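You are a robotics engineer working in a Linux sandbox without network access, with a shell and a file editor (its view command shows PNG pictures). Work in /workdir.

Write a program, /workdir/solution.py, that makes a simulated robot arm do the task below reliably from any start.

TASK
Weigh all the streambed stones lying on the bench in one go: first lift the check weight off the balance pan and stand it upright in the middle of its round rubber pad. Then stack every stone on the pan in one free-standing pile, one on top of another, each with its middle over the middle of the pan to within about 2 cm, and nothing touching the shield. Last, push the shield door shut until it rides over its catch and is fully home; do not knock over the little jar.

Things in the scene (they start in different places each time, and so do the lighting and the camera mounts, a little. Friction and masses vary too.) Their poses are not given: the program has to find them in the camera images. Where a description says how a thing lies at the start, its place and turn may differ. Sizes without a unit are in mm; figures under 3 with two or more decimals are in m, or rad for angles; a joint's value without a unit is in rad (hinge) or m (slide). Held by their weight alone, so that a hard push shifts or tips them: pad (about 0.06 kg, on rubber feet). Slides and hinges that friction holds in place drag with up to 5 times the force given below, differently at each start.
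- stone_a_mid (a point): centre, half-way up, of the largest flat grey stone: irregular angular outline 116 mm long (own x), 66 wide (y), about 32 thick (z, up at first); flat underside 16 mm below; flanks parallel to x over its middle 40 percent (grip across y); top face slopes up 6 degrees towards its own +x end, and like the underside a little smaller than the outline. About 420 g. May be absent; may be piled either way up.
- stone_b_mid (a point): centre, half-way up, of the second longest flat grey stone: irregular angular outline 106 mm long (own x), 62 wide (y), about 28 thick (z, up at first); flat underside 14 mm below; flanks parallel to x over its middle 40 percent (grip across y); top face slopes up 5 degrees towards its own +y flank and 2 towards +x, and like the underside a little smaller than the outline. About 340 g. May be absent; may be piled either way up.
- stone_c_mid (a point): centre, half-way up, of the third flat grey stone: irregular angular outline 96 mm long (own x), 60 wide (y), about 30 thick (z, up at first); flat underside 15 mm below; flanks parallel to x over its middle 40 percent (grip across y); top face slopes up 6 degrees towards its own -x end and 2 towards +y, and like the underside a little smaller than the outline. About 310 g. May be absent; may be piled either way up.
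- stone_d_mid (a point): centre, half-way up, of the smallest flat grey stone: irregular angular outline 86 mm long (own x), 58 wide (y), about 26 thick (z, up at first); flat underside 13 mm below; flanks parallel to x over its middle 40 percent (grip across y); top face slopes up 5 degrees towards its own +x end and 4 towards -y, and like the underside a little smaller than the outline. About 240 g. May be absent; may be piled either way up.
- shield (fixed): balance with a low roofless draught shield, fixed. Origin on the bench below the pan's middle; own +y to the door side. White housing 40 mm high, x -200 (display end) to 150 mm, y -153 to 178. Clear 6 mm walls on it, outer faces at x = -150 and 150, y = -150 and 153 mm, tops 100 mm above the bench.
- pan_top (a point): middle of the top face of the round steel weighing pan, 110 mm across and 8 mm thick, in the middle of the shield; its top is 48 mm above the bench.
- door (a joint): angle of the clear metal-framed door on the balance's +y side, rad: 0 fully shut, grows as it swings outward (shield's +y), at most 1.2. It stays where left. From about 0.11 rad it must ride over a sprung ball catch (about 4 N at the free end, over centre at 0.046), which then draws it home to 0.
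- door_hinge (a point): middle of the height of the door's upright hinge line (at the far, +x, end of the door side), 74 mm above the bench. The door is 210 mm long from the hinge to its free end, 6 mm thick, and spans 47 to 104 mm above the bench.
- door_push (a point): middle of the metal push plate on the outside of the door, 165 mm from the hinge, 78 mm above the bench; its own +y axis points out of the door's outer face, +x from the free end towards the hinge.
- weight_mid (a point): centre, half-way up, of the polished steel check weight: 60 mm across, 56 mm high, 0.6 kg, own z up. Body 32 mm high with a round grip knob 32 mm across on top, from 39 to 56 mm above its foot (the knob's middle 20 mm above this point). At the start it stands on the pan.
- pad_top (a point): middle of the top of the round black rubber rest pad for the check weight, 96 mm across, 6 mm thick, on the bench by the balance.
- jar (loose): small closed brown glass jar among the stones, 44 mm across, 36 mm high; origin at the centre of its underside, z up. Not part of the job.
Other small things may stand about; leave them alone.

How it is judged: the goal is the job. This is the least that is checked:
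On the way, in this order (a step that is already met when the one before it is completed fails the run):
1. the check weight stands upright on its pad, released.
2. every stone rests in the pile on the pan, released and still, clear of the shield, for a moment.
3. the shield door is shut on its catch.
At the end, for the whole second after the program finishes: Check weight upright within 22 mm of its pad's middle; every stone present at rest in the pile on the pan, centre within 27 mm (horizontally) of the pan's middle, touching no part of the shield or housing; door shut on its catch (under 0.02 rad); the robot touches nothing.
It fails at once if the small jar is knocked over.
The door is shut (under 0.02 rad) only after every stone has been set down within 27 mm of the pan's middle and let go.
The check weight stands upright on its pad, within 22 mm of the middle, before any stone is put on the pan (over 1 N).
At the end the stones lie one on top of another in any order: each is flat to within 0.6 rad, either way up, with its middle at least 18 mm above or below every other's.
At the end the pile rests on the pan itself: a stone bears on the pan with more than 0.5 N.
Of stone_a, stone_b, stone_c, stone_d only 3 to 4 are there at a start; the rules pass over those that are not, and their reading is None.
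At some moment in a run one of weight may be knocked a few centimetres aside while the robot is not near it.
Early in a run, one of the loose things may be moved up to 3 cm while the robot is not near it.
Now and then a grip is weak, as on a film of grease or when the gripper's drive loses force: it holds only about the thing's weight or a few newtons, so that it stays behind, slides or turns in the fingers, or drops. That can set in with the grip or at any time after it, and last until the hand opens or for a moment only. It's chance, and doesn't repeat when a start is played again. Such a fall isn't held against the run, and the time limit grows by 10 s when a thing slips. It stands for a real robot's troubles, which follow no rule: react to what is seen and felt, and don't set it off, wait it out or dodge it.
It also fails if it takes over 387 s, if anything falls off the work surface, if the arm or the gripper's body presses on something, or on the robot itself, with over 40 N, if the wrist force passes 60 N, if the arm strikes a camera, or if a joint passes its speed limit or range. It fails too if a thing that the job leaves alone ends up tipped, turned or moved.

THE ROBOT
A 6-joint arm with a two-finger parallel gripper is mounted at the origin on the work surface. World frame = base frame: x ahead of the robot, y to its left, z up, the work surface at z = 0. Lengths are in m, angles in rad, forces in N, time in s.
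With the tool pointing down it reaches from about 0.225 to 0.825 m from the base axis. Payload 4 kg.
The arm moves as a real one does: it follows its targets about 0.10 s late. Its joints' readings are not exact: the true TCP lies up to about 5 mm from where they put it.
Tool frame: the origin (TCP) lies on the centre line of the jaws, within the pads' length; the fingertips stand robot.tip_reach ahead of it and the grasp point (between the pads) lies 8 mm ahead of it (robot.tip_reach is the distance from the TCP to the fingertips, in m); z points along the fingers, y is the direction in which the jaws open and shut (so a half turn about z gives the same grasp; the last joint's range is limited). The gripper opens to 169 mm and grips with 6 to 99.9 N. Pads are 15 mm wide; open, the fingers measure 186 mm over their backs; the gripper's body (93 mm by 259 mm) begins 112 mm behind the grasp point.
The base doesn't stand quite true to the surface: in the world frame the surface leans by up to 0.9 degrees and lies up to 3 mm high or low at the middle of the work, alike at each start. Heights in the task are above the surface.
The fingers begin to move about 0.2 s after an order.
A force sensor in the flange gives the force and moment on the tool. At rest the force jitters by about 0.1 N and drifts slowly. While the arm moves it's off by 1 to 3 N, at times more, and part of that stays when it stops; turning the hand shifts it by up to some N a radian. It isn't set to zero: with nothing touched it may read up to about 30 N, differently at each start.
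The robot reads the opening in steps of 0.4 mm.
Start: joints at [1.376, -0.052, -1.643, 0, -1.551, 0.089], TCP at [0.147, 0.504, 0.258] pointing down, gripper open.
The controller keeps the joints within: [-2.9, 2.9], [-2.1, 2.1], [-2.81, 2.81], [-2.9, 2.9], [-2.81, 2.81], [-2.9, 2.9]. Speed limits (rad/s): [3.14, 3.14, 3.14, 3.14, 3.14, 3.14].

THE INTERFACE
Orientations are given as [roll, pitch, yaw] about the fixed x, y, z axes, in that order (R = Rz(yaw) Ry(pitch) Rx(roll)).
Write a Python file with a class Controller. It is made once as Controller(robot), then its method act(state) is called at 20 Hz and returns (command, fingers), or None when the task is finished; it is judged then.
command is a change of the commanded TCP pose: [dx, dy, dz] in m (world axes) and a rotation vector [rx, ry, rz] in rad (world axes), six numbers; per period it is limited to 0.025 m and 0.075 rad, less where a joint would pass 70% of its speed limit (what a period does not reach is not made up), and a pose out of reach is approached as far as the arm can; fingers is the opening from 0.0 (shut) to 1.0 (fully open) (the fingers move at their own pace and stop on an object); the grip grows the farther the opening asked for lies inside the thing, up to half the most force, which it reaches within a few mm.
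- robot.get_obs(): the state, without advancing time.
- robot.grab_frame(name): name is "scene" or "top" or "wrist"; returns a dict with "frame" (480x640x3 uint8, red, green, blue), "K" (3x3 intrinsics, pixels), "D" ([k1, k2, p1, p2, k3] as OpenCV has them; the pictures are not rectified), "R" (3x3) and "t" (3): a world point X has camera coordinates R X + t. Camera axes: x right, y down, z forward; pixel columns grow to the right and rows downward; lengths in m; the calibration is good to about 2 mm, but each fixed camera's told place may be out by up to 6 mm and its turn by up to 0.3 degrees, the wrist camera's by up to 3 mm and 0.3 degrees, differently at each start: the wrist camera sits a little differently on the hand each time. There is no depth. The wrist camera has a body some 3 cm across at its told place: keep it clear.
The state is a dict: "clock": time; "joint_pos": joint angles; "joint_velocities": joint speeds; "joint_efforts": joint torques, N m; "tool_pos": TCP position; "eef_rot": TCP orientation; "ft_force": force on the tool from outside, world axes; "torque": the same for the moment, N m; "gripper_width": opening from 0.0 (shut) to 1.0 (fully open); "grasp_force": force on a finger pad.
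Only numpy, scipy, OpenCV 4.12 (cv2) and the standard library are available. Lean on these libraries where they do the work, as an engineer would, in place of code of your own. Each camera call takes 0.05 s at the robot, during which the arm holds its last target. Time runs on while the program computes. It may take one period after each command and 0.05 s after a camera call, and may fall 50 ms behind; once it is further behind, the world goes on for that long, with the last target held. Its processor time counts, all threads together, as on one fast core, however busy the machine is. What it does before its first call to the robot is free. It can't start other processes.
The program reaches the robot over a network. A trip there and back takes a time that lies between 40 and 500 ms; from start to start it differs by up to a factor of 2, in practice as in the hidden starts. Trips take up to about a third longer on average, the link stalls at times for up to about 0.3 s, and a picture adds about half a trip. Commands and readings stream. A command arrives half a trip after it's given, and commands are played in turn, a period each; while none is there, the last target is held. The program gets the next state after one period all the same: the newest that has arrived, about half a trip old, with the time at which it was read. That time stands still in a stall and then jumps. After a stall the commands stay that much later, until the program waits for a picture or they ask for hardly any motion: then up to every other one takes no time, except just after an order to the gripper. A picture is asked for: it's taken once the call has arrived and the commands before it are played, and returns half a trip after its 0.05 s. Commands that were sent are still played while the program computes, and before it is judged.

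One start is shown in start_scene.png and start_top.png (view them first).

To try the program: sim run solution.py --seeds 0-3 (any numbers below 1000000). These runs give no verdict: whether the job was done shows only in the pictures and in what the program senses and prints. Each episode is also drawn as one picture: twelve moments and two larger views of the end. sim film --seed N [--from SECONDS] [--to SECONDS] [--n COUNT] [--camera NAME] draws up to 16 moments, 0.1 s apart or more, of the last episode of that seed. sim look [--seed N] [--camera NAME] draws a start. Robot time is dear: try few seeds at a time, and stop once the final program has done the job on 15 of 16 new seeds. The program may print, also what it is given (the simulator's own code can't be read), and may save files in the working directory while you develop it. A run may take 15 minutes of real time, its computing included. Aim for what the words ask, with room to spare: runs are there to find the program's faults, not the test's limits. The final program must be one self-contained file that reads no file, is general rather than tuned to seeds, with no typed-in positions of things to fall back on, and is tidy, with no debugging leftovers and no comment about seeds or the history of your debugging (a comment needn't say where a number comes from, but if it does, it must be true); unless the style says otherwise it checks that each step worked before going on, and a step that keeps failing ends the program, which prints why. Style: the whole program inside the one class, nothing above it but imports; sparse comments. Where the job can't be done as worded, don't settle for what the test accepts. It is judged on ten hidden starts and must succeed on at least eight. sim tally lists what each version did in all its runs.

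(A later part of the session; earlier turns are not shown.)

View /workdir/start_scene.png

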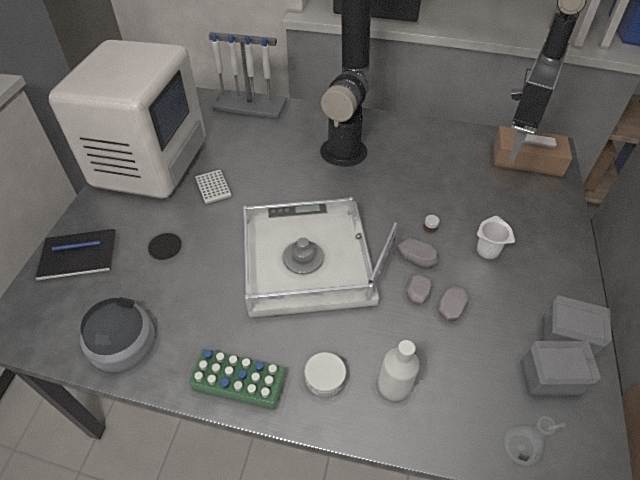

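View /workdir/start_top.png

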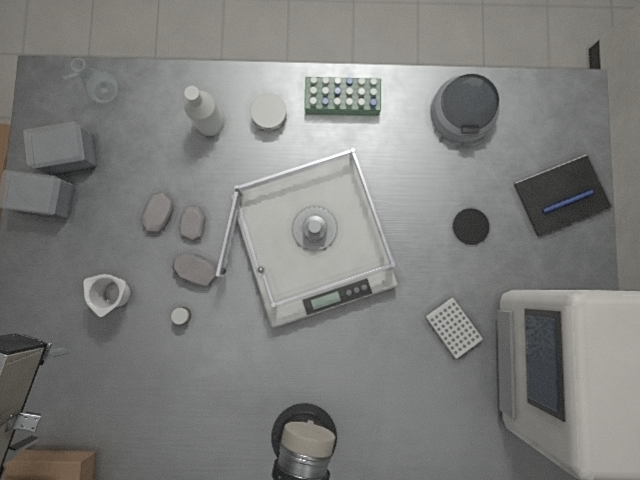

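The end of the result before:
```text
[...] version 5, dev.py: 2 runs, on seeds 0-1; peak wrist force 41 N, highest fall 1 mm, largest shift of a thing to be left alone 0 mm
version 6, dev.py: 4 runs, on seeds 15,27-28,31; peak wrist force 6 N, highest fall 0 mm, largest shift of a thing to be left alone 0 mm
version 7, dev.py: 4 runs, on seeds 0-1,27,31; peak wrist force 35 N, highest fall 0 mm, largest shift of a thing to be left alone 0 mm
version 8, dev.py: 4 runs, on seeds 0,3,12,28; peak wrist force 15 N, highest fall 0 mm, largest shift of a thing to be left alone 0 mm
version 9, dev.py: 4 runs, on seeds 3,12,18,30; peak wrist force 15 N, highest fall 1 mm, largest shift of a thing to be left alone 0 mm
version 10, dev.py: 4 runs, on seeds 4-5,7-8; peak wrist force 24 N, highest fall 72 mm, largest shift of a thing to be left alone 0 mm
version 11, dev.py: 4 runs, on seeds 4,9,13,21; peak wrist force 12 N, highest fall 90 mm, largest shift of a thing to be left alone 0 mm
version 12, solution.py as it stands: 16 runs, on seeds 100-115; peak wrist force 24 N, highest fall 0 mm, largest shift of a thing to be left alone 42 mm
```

```bash
cd /workdir && sim tally --help; sim film --help; python3 - <<'P'
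import cv2,glob,numpy as np
fs=sorted(glob.glob('pics/film_*_1[01][0-9].png'),key=lambda f:f[-7:])
print(fs)
for b in range(2):
    rows=[]
    for f in fs[8*b:8*b+8]:
        im=cv2.imread(f); a=im[0:225,0:300]; z=im[450:675,900:1200]
        d=cv2.absdiff(cv2.GaussianBlur(a,(0,0),1),cv2.GaussianBlur(z,(0,0),1)); d=cv2.resize(np.clip(d.astype(int)*5,0,255).astype(np.uint8),None,fx=1.6,fy=1.6)
        cv2.putText(d,f[-7:-4],(5,350),0,1,(0,255,255),2); rows.append(d)
    rows.append(rows[0]*0)
    cv2.imwrite(f'd{b}.png',np.vstack([np.hstack(rows[i:i+3]) for i in (0,3,6)]))
P
```

```text
usage: sim tally [-h] [program]

positional arguments:
  program

options:
  -h, --help  show this help message and exit
usage: sim film [-h] [--seed SEED] [--from START] [--to STOP] [--n N]
                [--camera CAMERA]

options:
  -h, --help       show this help message and exit
  --seed SEED
  --from START
  --to STOP
  --n N
  --camera CAMERA
['pics/film_70_100.png', 'pics/film_70_101.png', 'pics/film_70_102.png', 'pics/film_70_103.png', 'pics/film_74_104.png', 'pics/film_74_105.png', 'pics/film_74_106.png', 'pics/film_74_107.png', 'pics/film_78_108.png', 'pics/film_78_109.png', 'pics/film_78_110.png', 'pics/film_78_111.png', 'pics/film_82_112.png', 'pics/film_82_113.png', 'pics/film_82_114.png', 'pics/film_82_115.png']
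```

View /workdir/d0.png

View /workdir/d1.png

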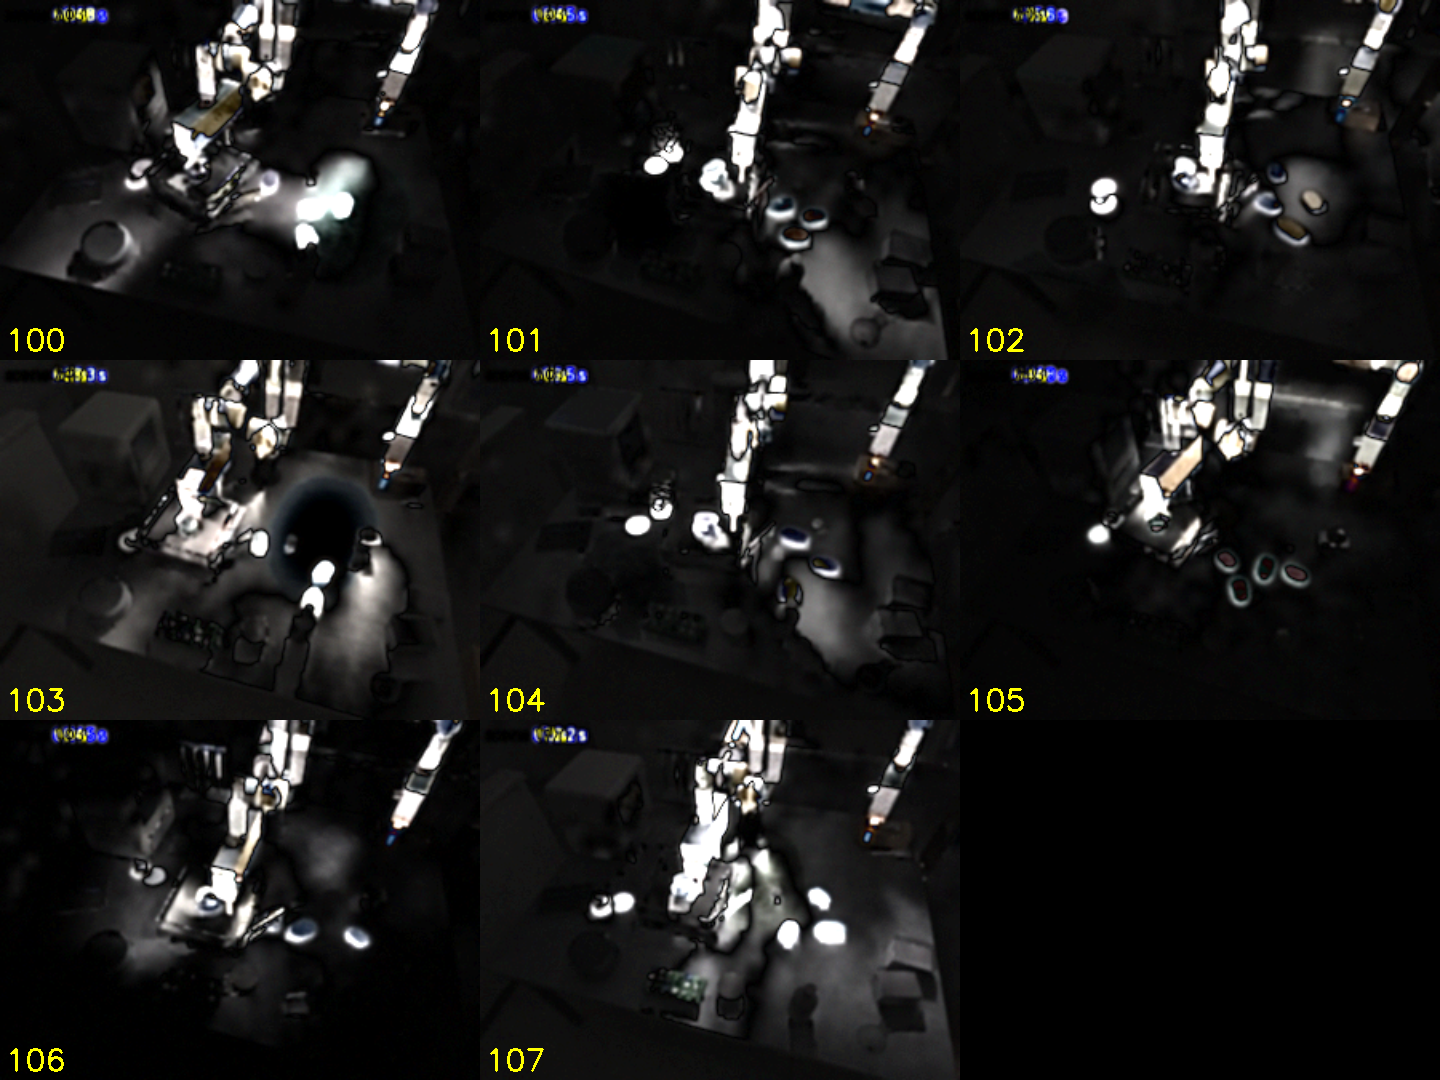

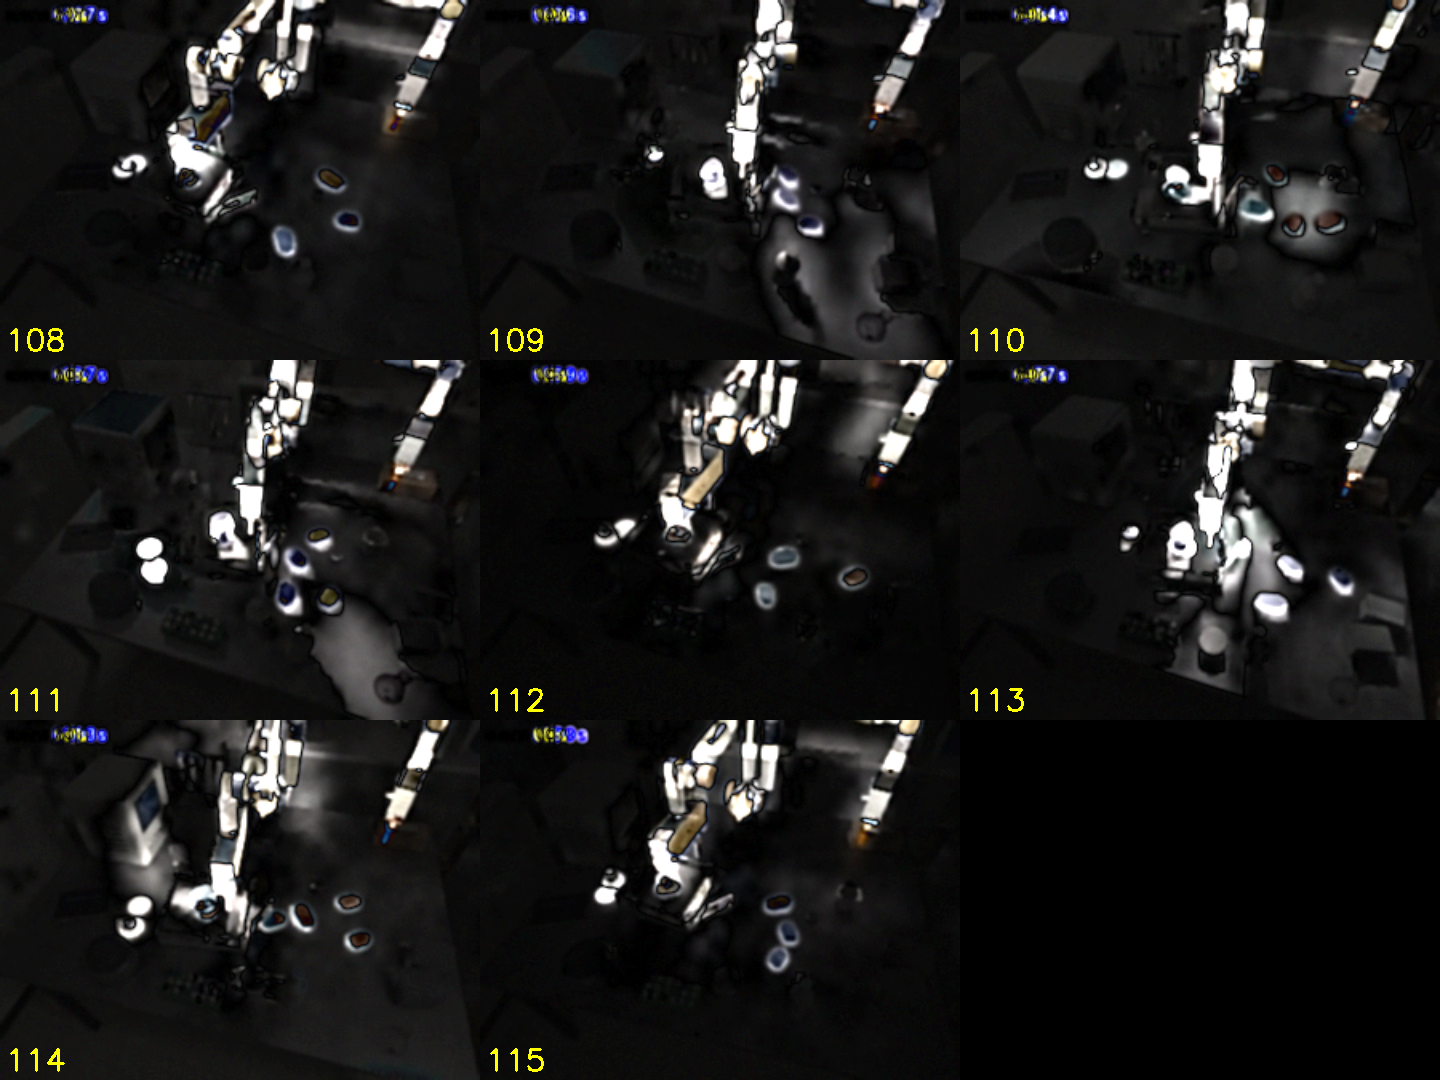

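```bash
cd /workdir && sim film --seed 101 --from 44 --to 74 --n 16 --camera top; sim film --seed 104 --from 40 --to 92 --n 16 --camera top
```

```text
picture: /workdir/pics/part_5_101.png
picture: /workdir/pics/part_6_104.png
```

View /workdir/pics/part_5_101.png

View /workdir/pics/part_6_104.png

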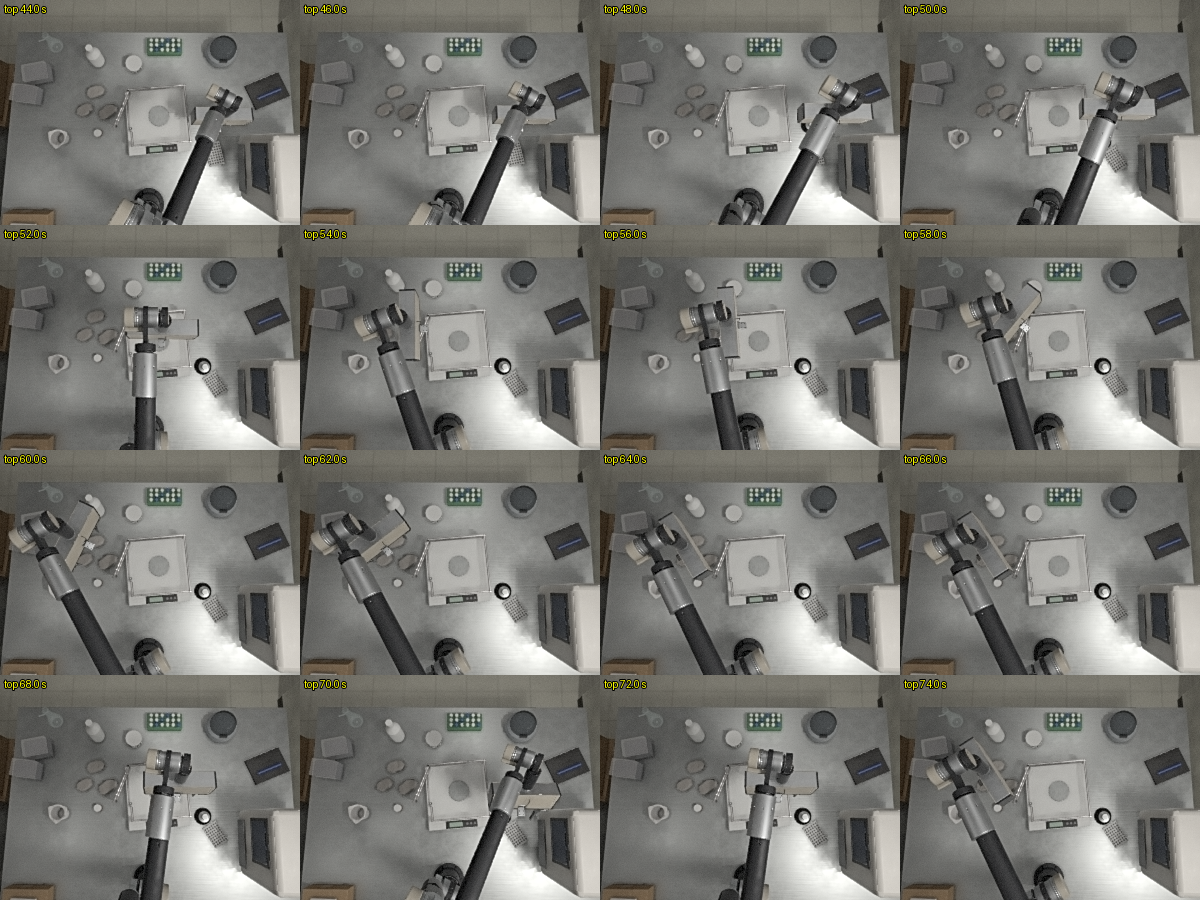

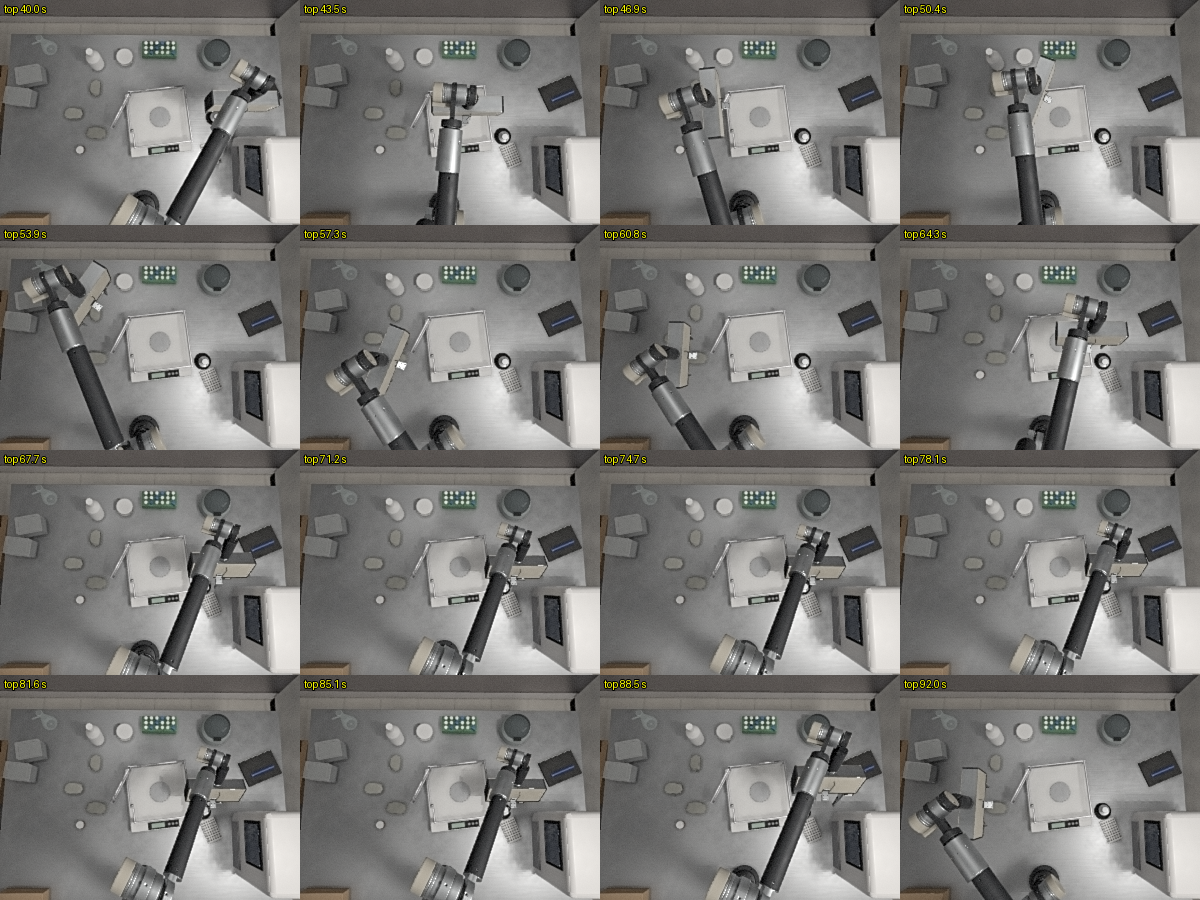

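```bash
cd /workdir && sim film --seed 101 --from 48 --to 51 --n 16 --camera scene; sim film --seed 104 --from 39.8 --to 42.8 --n 16 --camera scene
```

```text
picture: /workdir/pics/part_7_101.png
picture: /workdir/pics/part_8_104.png
```

View /workdir/pics/part_7_101.png

View /workdir/pics/part_8_104.png

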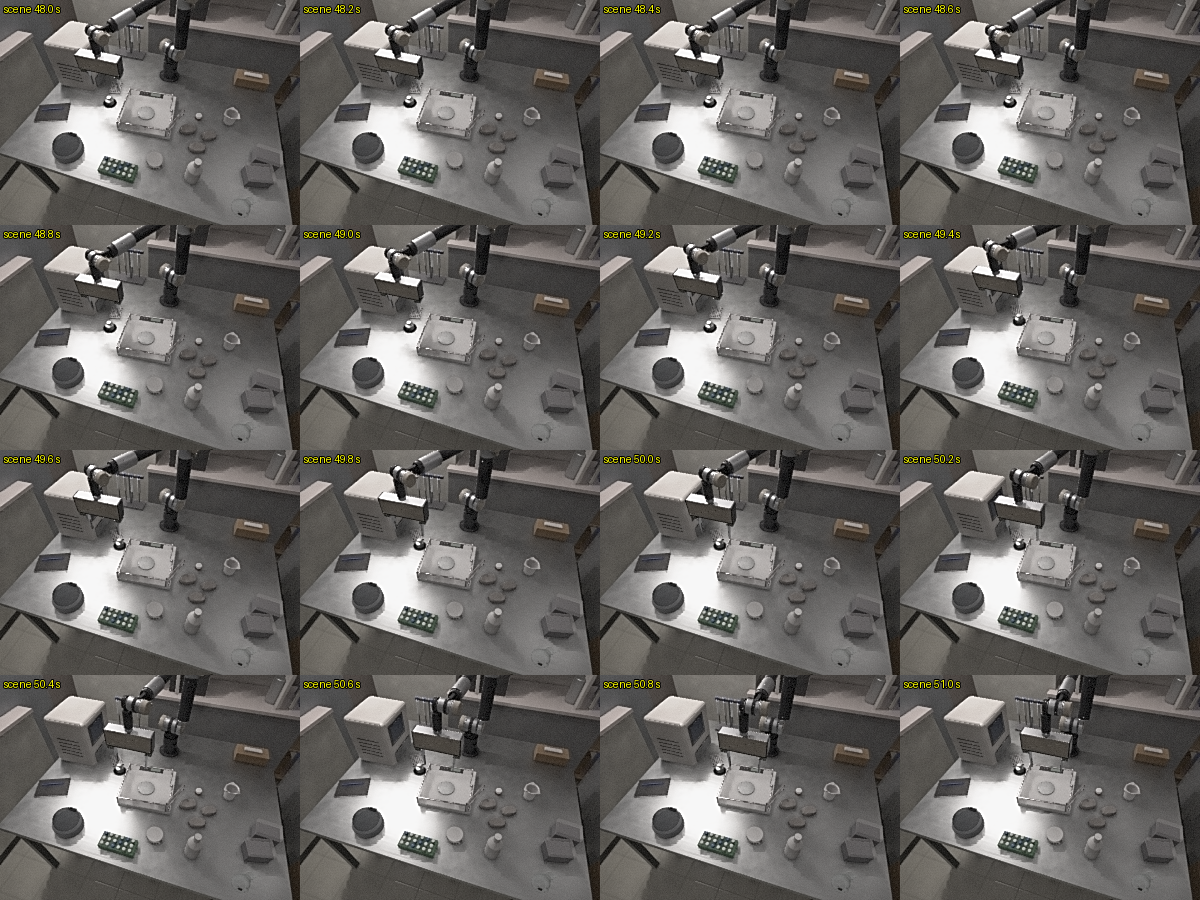

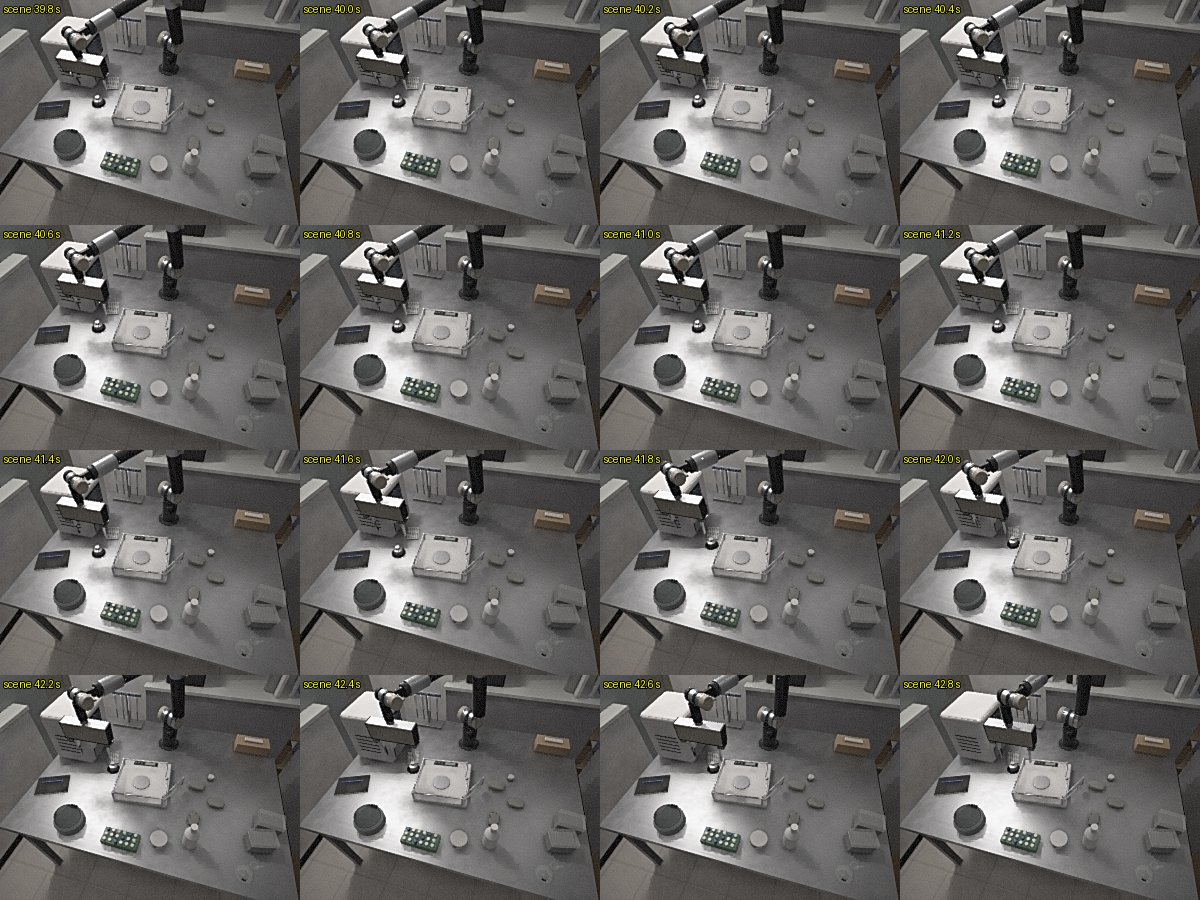

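```bash
cd /workdir && sim film --seed 104 --from 47 --to 209.5 --n 2 --camera top; sim film --seed 101 --from 54 --to 184.5 --n 2 --camera top; python3 -c "
import cv2,glob
for f in sorted(glob.glob('pics/part_*_10[14].png')): print(f,cv2.imread(f).shape)"
```

```text
picture: /workdir/pics/part_9_104.png
picture: /workdir/pics/part_10_101.png
pics/part_10_101.png (450, 1200, 3)
pics/part_5_101.png (900, 1200, 3)
pics/part_6_104.png (900, 1200, 3)
pics/part_7_101.png (900, 1200, 3)
pics/part_8_104.png (900, 1200, 3)
pics/part_9_104.png (450, 1200, 3)
```

```bash
cd /workdir && cat > cmp.py <<'P'
import cv2,subprocess,numpy as np
T={100:204.7,101:184.5,102:215.5,103:228.2,104:209.5,105:244.7,106:194.5,107:172.2,108:212.6,109:163.6,110:241.4,111:208.6,112:196.8,113:247.7,114:231.2,115:198.8}
tiles=[]
for s,t in T.items():
    t0={101:54,104:47}.get(s,0)
    f=subprocess.run(f'sim film --seed {s} --from {t0} --to {t} --n 2 --camera top',shell=True,capture_output=True,text=True).stdout.split()[-1]
    im=cv2.imread(f,0).astype(np.float32)
    def hp(a):
        a=np.log(cv2.GaussianBlur(a,(0,0),.8)+10); return np.clip(128+450*(a-cv2.GaussianBlur(a,(0,0),4)),0,255)
    a,b=hp(im[:,:600]),hp(im[:,600:])
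    o=np.dstack([b,b,a]).astype(np.uint8)[60:380].copy(); cv2.putText(o,str(s),(150,310),0,1,(0,255,255),2); tiles.append(o)
for k in (0,1): cv2.imwrite(f'd{k}.png',np.vstack([np.hstack(tiles[8*k+i:8*k+i+2]) for i in (0,2,4,6)]))
P
python3 cmp.py
```

View /workdir/d0.png

View /workdir/d1.png

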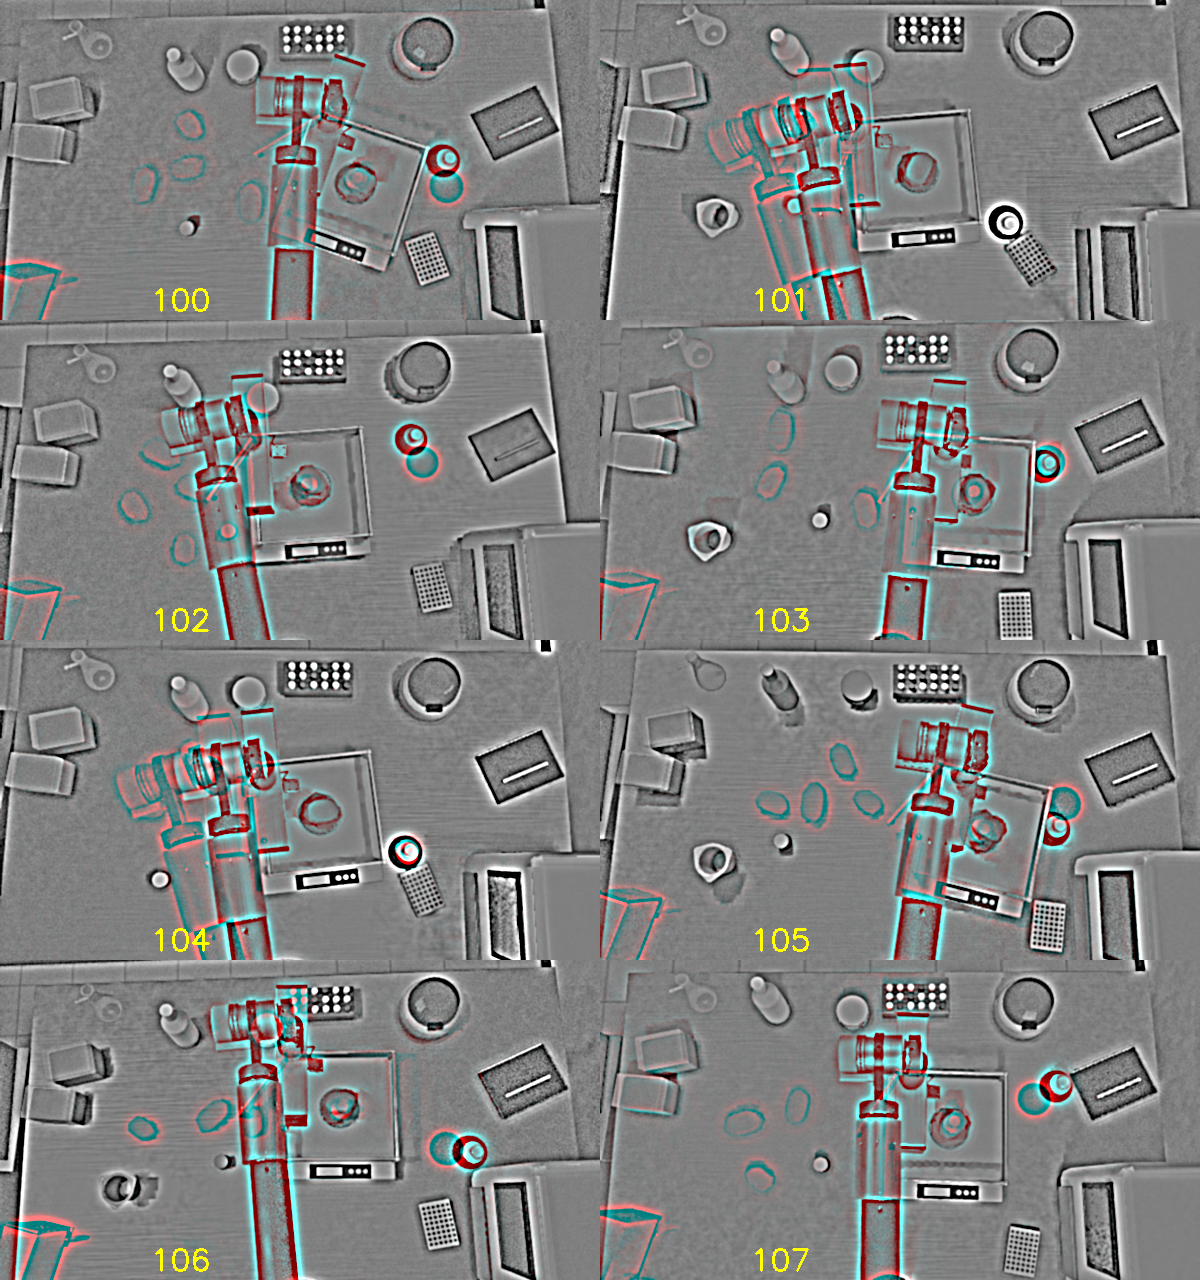

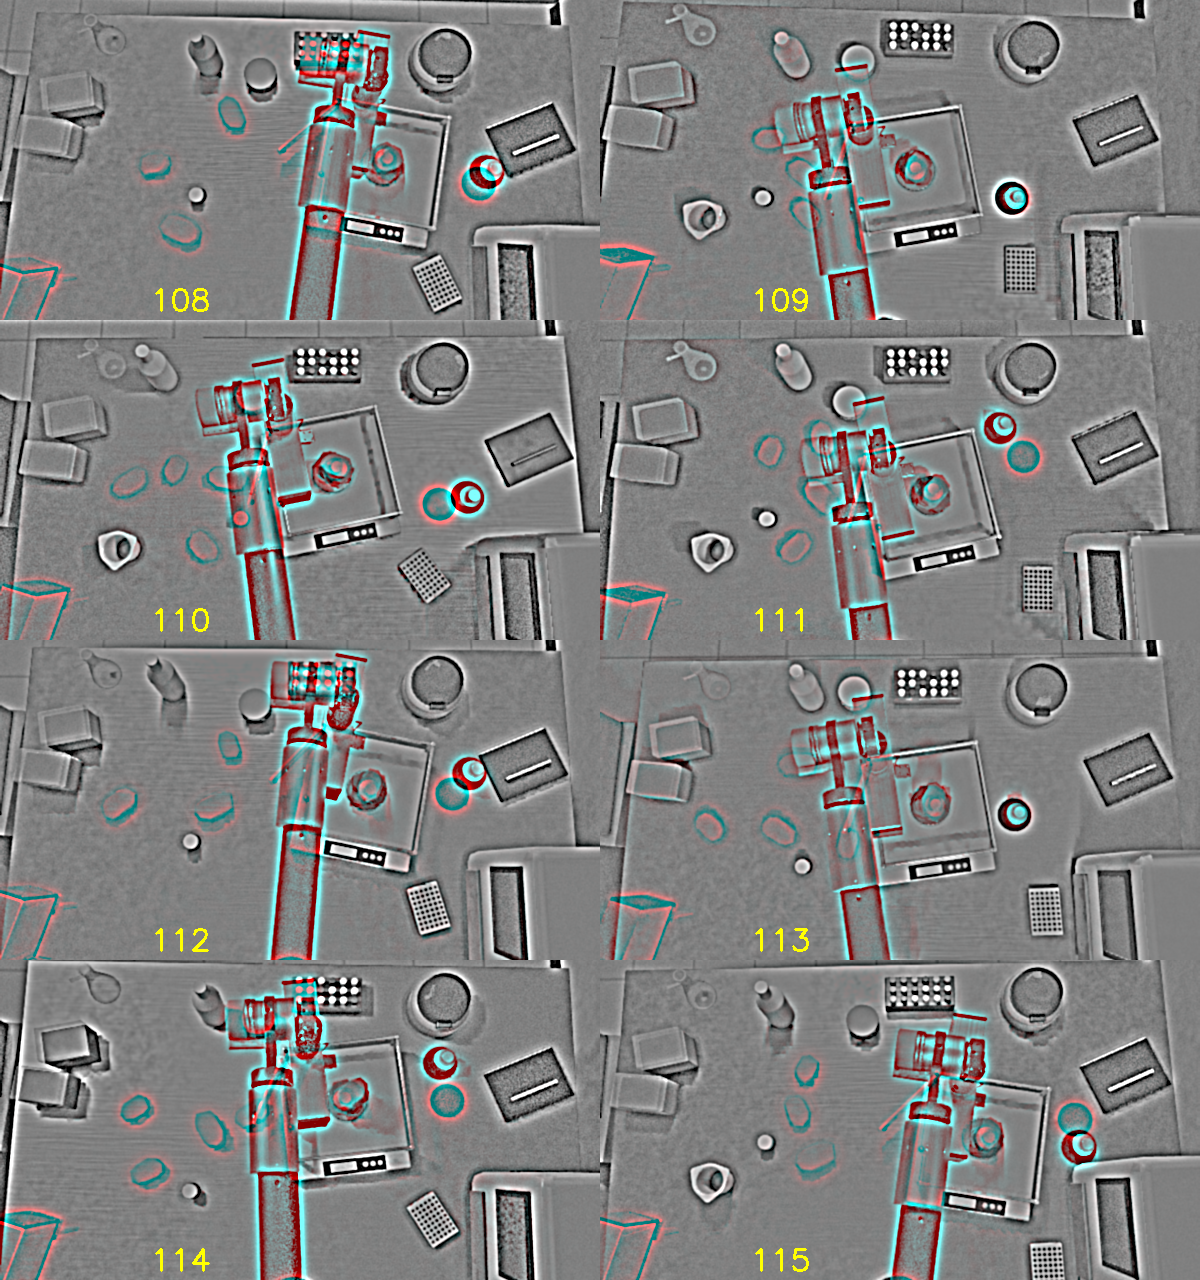

